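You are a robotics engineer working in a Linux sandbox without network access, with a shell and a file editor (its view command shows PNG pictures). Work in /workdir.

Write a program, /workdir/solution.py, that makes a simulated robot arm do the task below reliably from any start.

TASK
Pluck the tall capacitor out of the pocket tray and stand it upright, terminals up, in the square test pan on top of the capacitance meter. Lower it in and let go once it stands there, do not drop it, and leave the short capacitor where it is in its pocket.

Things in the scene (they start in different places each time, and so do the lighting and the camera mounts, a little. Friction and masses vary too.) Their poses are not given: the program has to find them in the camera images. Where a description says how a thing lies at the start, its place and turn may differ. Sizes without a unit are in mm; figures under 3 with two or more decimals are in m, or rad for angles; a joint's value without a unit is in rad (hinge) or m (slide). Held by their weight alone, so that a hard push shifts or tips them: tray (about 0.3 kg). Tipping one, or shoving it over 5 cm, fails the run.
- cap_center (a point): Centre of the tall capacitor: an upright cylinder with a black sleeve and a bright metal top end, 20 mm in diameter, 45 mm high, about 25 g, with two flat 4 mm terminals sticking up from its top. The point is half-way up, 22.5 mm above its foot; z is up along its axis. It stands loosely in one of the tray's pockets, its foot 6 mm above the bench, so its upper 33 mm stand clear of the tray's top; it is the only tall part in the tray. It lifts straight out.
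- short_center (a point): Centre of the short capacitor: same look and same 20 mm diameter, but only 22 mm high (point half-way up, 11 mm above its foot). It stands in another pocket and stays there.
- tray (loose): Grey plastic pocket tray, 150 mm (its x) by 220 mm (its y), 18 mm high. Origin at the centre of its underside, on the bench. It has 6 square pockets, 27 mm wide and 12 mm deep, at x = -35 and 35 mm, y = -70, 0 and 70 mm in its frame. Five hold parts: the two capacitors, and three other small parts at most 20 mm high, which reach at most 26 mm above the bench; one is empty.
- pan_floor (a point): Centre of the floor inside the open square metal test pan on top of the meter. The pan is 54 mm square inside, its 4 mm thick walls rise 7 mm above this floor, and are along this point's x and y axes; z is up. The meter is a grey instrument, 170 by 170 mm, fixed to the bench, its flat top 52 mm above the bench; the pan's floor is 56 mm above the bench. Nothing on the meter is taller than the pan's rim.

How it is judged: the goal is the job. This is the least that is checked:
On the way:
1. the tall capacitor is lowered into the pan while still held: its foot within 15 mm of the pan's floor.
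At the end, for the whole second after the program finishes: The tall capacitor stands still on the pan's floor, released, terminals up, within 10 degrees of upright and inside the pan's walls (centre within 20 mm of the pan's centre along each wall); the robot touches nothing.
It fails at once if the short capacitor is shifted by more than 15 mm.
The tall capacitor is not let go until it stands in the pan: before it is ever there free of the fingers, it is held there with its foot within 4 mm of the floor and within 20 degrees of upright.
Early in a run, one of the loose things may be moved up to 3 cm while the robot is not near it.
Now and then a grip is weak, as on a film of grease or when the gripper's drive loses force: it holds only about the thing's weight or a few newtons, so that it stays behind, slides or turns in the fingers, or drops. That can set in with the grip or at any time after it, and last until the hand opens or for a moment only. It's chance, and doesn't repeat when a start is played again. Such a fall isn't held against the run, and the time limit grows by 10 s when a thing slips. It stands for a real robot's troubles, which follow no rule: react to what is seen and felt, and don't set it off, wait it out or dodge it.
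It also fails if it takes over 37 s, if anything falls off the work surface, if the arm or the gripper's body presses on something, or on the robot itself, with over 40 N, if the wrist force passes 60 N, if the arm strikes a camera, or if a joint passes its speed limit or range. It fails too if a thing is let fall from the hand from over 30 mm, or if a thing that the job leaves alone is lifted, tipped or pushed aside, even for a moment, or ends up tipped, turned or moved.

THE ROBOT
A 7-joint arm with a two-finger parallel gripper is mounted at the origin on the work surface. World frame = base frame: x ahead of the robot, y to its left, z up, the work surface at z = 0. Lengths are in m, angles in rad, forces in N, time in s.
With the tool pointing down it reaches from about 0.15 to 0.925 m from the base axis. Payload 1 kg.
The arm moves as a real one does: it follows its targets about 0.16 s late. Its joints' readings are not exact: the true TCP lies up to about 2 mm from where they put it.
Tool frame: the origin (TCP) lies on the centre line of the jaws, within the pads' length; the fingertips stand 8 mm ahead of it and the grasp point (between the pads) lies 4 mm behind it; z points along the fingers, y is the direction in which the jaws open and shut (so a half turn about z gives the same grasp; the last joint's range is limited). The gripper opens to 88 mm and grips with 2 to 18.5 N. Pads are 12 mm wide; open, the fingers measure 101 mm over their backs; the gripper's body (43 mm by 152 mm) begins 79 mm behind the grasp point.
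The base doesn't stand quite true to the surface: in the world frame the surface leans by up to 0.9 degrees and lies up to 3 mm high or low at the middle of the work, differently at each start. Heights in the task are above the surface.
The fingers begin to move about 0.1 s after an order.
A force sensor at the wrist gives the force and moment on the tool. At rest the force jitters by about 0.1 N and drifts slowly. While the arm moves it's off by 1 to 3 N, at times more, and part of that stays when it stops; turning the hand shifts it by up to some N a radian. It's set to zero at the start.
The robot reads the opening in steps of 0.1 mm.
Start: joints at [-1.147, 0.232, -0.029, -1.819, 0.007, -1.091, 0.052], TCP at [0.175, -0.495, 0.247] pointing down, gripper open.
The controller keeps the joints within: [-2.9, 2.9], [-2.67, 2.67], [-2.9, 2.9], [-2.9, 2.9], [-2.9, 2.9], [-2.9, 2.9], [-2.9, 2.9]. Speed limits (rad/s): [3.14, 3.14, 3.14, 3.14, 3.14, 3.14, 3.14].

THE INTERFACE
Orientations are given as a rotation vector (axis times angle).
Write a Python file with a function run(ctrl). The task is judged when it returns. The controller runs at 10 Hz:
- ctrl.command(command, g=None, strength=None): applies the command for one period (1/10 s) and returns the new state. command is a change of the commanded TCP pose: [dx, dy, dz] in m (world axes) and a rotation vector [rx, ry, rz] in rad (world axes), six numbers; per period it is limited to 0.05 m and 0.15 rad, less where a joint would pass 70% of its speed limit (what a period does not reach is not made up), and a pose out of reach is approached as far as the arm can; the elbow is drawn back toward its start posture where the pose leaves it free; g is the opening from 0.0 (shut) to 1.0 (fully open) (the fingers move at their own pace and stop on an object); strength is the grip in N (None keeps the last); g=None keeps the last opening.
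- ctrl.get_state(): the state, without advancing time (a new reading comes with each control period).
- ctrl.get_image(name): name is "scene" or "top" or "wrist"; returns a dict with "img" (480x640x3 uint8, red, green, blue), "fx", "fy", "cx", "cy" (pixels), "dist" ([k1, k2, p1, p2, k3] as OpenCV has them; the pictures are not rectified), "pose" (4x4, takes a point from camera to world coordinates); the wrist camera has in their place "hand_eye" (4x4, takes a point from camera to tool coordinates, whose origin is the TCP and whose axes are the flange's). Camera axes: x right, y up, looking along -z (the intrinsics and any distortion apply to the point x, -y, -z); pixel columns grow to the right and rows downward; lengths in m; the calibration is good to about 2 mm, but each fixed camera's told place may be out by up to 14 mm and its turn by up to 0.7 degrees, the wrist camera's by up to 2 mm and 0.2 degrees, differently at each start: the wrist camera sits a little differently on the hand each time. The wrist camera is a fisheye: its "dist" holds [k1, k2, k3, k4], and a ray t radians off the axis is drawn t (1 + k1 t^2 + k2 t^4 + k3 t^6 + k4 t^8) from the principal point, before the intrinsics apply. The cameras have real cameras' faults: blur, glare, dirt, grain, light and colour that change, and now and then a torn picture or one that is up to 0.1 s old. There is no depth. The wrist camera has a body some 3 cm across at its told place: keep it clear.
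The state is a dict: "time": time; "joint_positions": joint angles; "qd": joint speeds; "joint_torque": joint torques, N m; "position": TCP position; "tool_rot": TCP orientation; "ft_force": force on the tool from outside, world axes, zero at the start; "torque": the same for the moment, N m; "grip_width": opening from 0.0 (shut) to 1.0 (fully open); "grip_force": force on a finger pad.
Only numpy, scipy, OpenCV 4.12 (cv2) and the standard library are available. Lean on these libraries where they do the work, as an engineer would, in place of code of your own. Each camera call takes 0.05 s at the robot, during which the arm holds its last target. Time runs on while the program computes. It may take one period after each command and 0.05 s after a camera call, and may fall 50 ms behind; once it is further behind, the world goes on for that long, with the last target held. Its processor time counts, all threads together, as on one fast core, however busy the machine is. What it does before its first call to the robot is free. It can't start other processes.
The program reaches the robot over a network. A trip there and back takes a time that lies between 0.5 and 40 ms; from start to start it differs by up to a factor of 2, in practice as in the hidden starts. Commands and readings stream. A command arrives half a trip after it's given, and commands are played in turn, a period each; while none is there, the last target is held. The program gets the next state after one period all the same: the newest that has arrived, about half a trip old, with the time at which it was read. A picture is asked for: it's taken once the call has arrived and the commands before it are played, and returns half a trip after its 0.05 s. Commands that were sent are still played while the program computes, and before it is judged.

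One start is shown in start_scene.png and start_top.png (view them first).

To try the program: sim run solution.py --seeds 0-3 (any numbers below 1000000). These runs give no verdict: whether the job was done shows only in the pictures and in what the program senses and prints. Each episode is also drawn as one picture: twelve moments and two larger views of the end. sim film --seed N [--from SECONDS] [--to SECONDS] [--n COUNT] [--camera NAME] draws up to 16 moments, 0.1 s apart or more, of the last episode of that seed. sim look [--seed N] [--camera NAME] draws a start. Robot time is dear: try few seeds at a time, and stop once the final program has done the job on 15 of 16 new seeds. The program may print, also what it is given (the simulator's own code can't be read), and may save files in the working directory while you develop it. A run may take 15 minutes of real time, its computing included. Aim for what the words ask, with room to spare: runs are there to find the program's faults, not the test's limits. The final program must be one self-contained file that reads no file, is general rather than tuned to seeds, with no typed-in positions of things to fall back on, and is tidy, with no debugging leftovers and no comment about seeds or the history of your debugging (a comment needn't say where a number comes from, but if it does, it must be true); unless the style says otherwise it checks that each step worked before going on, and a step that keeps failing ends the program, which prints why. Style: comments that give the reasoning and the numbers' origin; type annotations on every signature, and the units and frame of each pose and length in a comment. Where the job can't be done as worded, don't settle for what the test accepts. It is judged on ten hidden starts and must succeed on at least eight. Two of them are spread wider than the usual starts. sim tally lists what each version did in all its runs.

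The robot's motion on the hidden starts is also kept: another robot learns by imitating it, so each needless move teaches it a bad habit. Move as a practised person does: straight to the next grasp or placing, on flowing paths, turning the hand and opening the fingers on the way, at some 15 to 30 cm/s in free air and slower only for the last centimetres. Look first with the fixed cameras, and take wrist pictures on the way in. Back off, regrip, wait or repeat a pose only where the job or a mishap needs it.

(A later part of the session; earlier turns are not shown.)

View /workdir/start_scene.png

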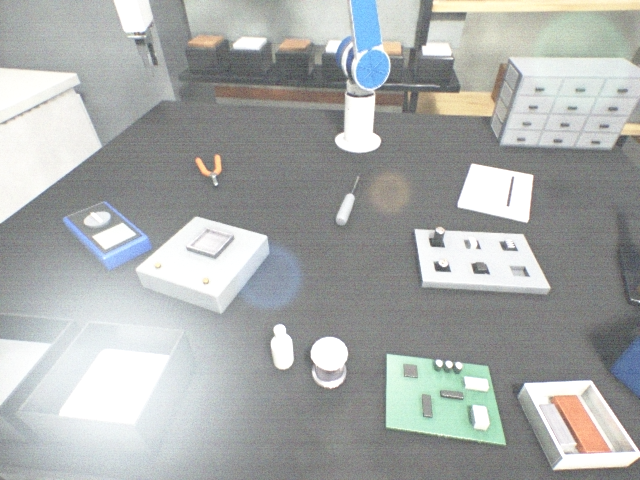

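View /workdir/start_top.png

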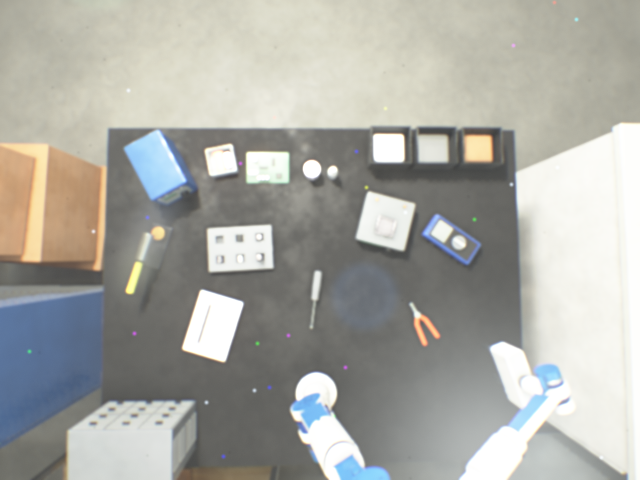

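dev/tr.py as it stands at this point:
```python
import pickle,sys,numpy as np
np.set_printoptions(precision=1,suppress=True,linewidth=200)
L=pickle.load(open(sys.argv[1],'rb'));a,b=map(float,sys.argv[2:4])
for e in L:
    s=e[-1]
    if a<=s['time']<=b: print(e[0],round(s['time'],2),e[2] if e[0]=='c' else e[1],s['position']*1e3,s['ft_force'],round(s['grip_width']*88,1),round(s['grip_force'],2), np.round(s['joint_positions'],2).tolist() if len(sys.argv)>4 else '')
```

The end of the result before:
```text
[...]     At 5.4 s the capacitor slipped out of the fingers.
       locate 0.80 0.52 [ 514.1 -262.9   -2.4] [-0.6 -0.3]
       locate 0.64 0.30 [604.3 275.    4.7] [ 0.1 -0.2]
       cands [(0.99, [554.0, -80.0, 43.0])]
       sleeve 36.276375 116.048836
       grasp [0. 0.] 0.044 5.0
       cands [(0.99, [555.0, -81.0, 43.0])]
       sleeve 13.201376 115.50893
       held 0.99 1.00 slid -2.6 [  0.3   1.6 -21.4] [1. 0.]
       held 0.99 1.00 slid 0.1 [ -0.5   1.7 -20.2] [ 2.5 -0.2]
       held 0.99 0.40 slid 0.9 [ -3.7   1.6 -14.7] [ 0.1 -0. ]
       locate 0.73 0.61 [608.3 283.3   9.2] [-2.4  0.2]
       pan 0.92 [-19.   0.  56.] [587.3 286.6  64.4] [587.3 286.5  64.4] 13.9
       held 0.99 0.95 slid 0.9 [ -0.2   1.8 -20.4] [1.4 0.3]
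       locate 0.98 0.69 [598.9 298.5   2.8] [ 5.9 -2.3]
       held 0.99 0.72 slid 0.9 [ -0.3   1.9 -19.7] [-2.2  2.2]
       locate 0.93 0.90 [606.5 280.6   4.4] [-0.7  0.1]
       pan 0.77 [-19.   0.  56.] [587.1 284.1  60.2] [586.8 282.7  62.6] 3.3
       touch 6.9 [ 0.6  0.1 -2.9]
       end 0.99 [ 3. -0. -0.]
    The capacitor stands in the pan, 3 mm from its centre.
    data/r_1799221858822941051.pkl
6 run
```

View /workdir/pics/film_28_26.png

```bash
cd /workdir; ls -t pics | head -8; python3 - <<'E'
import pickle,cv2,numpy as np
t=[]
for f,ks in (('842371441333',(9,10)),('810587802061',(7,)),('857692144098',(9,10,13)),('841566796549',(8,9,10))):
    I=[e for e in pickle.load(open(f'data/r_1799221{f}.pkl','rb')) if e[0]=='img']
    for k in ks: t.append((255*(I[k][2]['img']/255)**.7).astype(np.uint8))
cv2.imwrite('pics/m.png',np.vstack([np.hstack(t[k:k+3]) for k in(0,3,6)])[:,:,::-1])
E
python3 dev/tr.py data/r_1799221841566796549.pkl 11.5 13.8
```

View /workdir/pics/m.png

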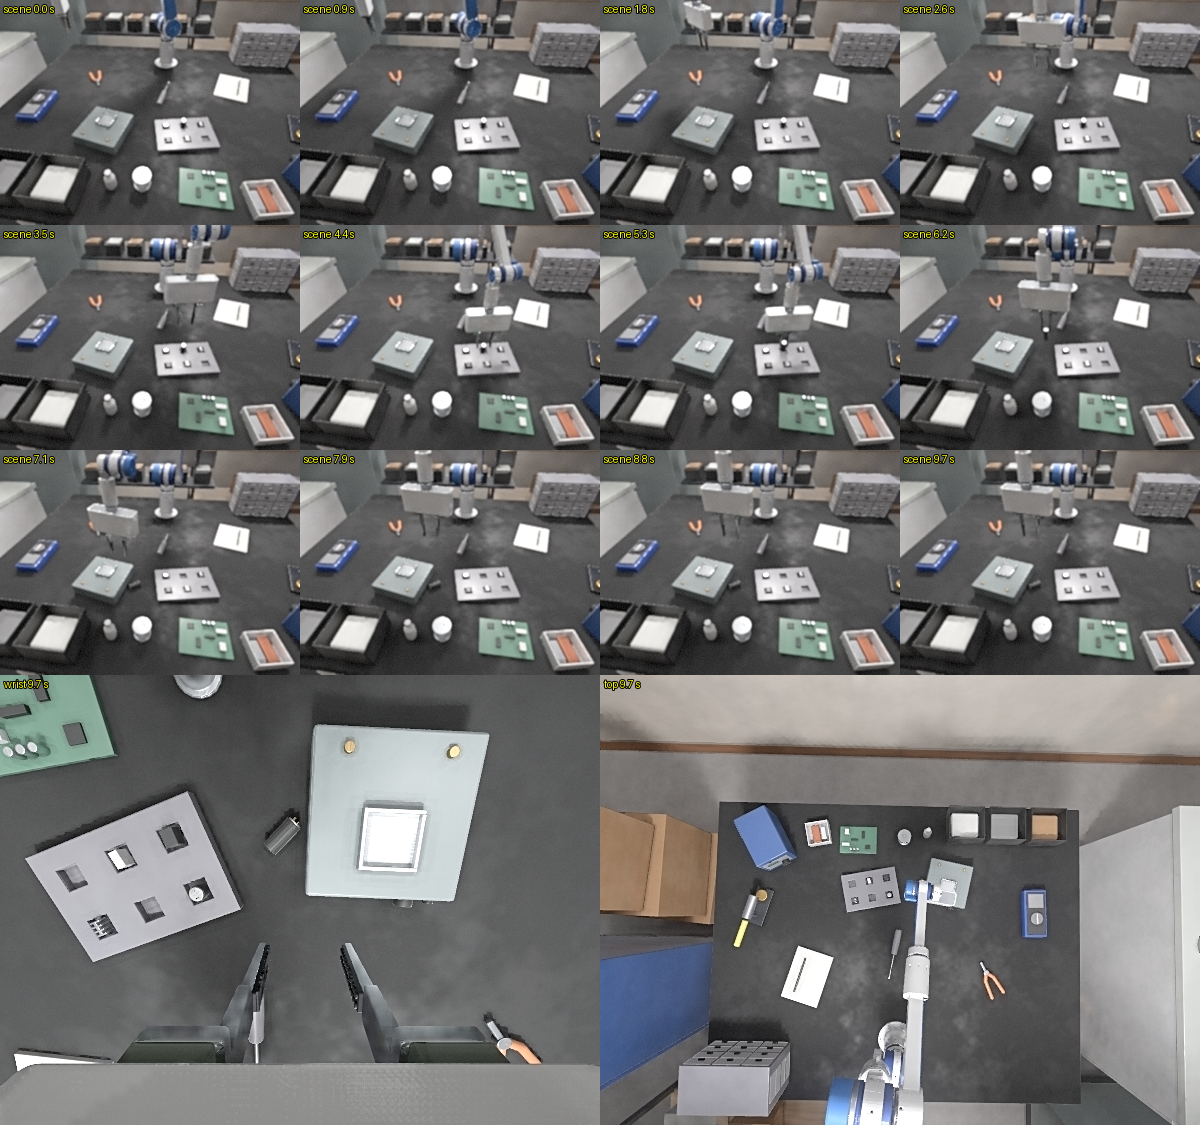

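```text
film_34_27.png
film_34_26.png
film_34_25.png
film_34_24.png
film_34_23.png
film_34_22.png
m.png
m1.png
img 11.51 wrist [589.7  -9.4  72.9] [ 0.5  0.4 -0.4] 44.0 0.0 
c 11.61 0.5 [590.2  -9.3  72.7] [0.3 0.7 0.1] 44.0 0.0 
c 11.71 0.5 [590.7  -9.1  69.5] [ 1.  -0.2  0.7] 44.0 0.0 
c 11.81 0.5 [591.4  -9.   62.1] [ 1.8 -1.   0.4] 44.0 0.0 
c 11.91 0.5 [591.8  -8.8  52.4] [ 1.2 -0.2  1.8] 44.0 0.0 
c 12.01 0.5 [591.3  -9.   42.8] [0.2 0.3 0.3] 44.0 0.0 
c 12.11 0.5 [591.   -9.1  34.8] [ 0.2  0.4 -0. ] 44.0 0.0 
c 12.21 0.5 [591.1  -9.3  28.3] [ 0.7 -0.5  0. ] 44.0 0.0 
c 12.31 0.5 [591.   -9.2  22.8] [ 0.4 -0.5 -0.2] 44.0 0.0 
c 12.41 0.5 [591.   -9.2  18.2] [-0.1 -0.4 -0.3] 44.0 0.0 
c 12.51 0.0 [590.7  -9.3  14.9] [-0.1 -0.1  0.5] 44.0 0.0 
c 12.61 0.0 [590.3  -9.4  13.4] [ 0.5 -0.2 -0.3] 32.5 0.0 
c 12.71 0.0 [590.1  -9.5  13.1] [0.5 0.1 0.7] 19.3 12.0 
img 12.77 wrist [590.1  -9.5  13.1] [ 0.2 -0.3  0.5] 19.3 12.0 
c 12.87 0.0 [590.1  -9.4  13.3] [ 0.2  0.  -0.1] 19.3 12.0 
c 12.97 0.0 [589.9  -9.5  15.4] [0.4 0.2 0. ] 19.3 2.79 
c 13.07 0.0 [590.8  -9.3  21.4] [-0.1 -0.2 -0.5] 17.6 11.84 
c 13.17 0.0 [591.4  -9.2  20.6] [ 0.6  0.1 -0.9] 17.6 11.84 
c 13.27 0.0 [591.   -9.1  17.9] [ 0.3  0.2 -0.3] 17.6 11.84 
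c 13.37 0.0 [591.   -9.1  17.2] [-0.5  1.   2.6] 17.6 12.02 
img 13.42 wrist [591.   -9.1  17.2] [-0.6  1.1  3. ] 17.6 12.06 
c 13.52 0.0 [591.   -9.2  17.1] [-1.4  1.8  6.5] 17.7 12.27 
c 13.62 0.5 [591.1  -9.2  16.9] [-3.6  3.  12.4] 17.7 12.58 
c 13.72 0.5 [591.6  -8.9  14.4] [0.  0.3 0.1] 29.3 0.0
```

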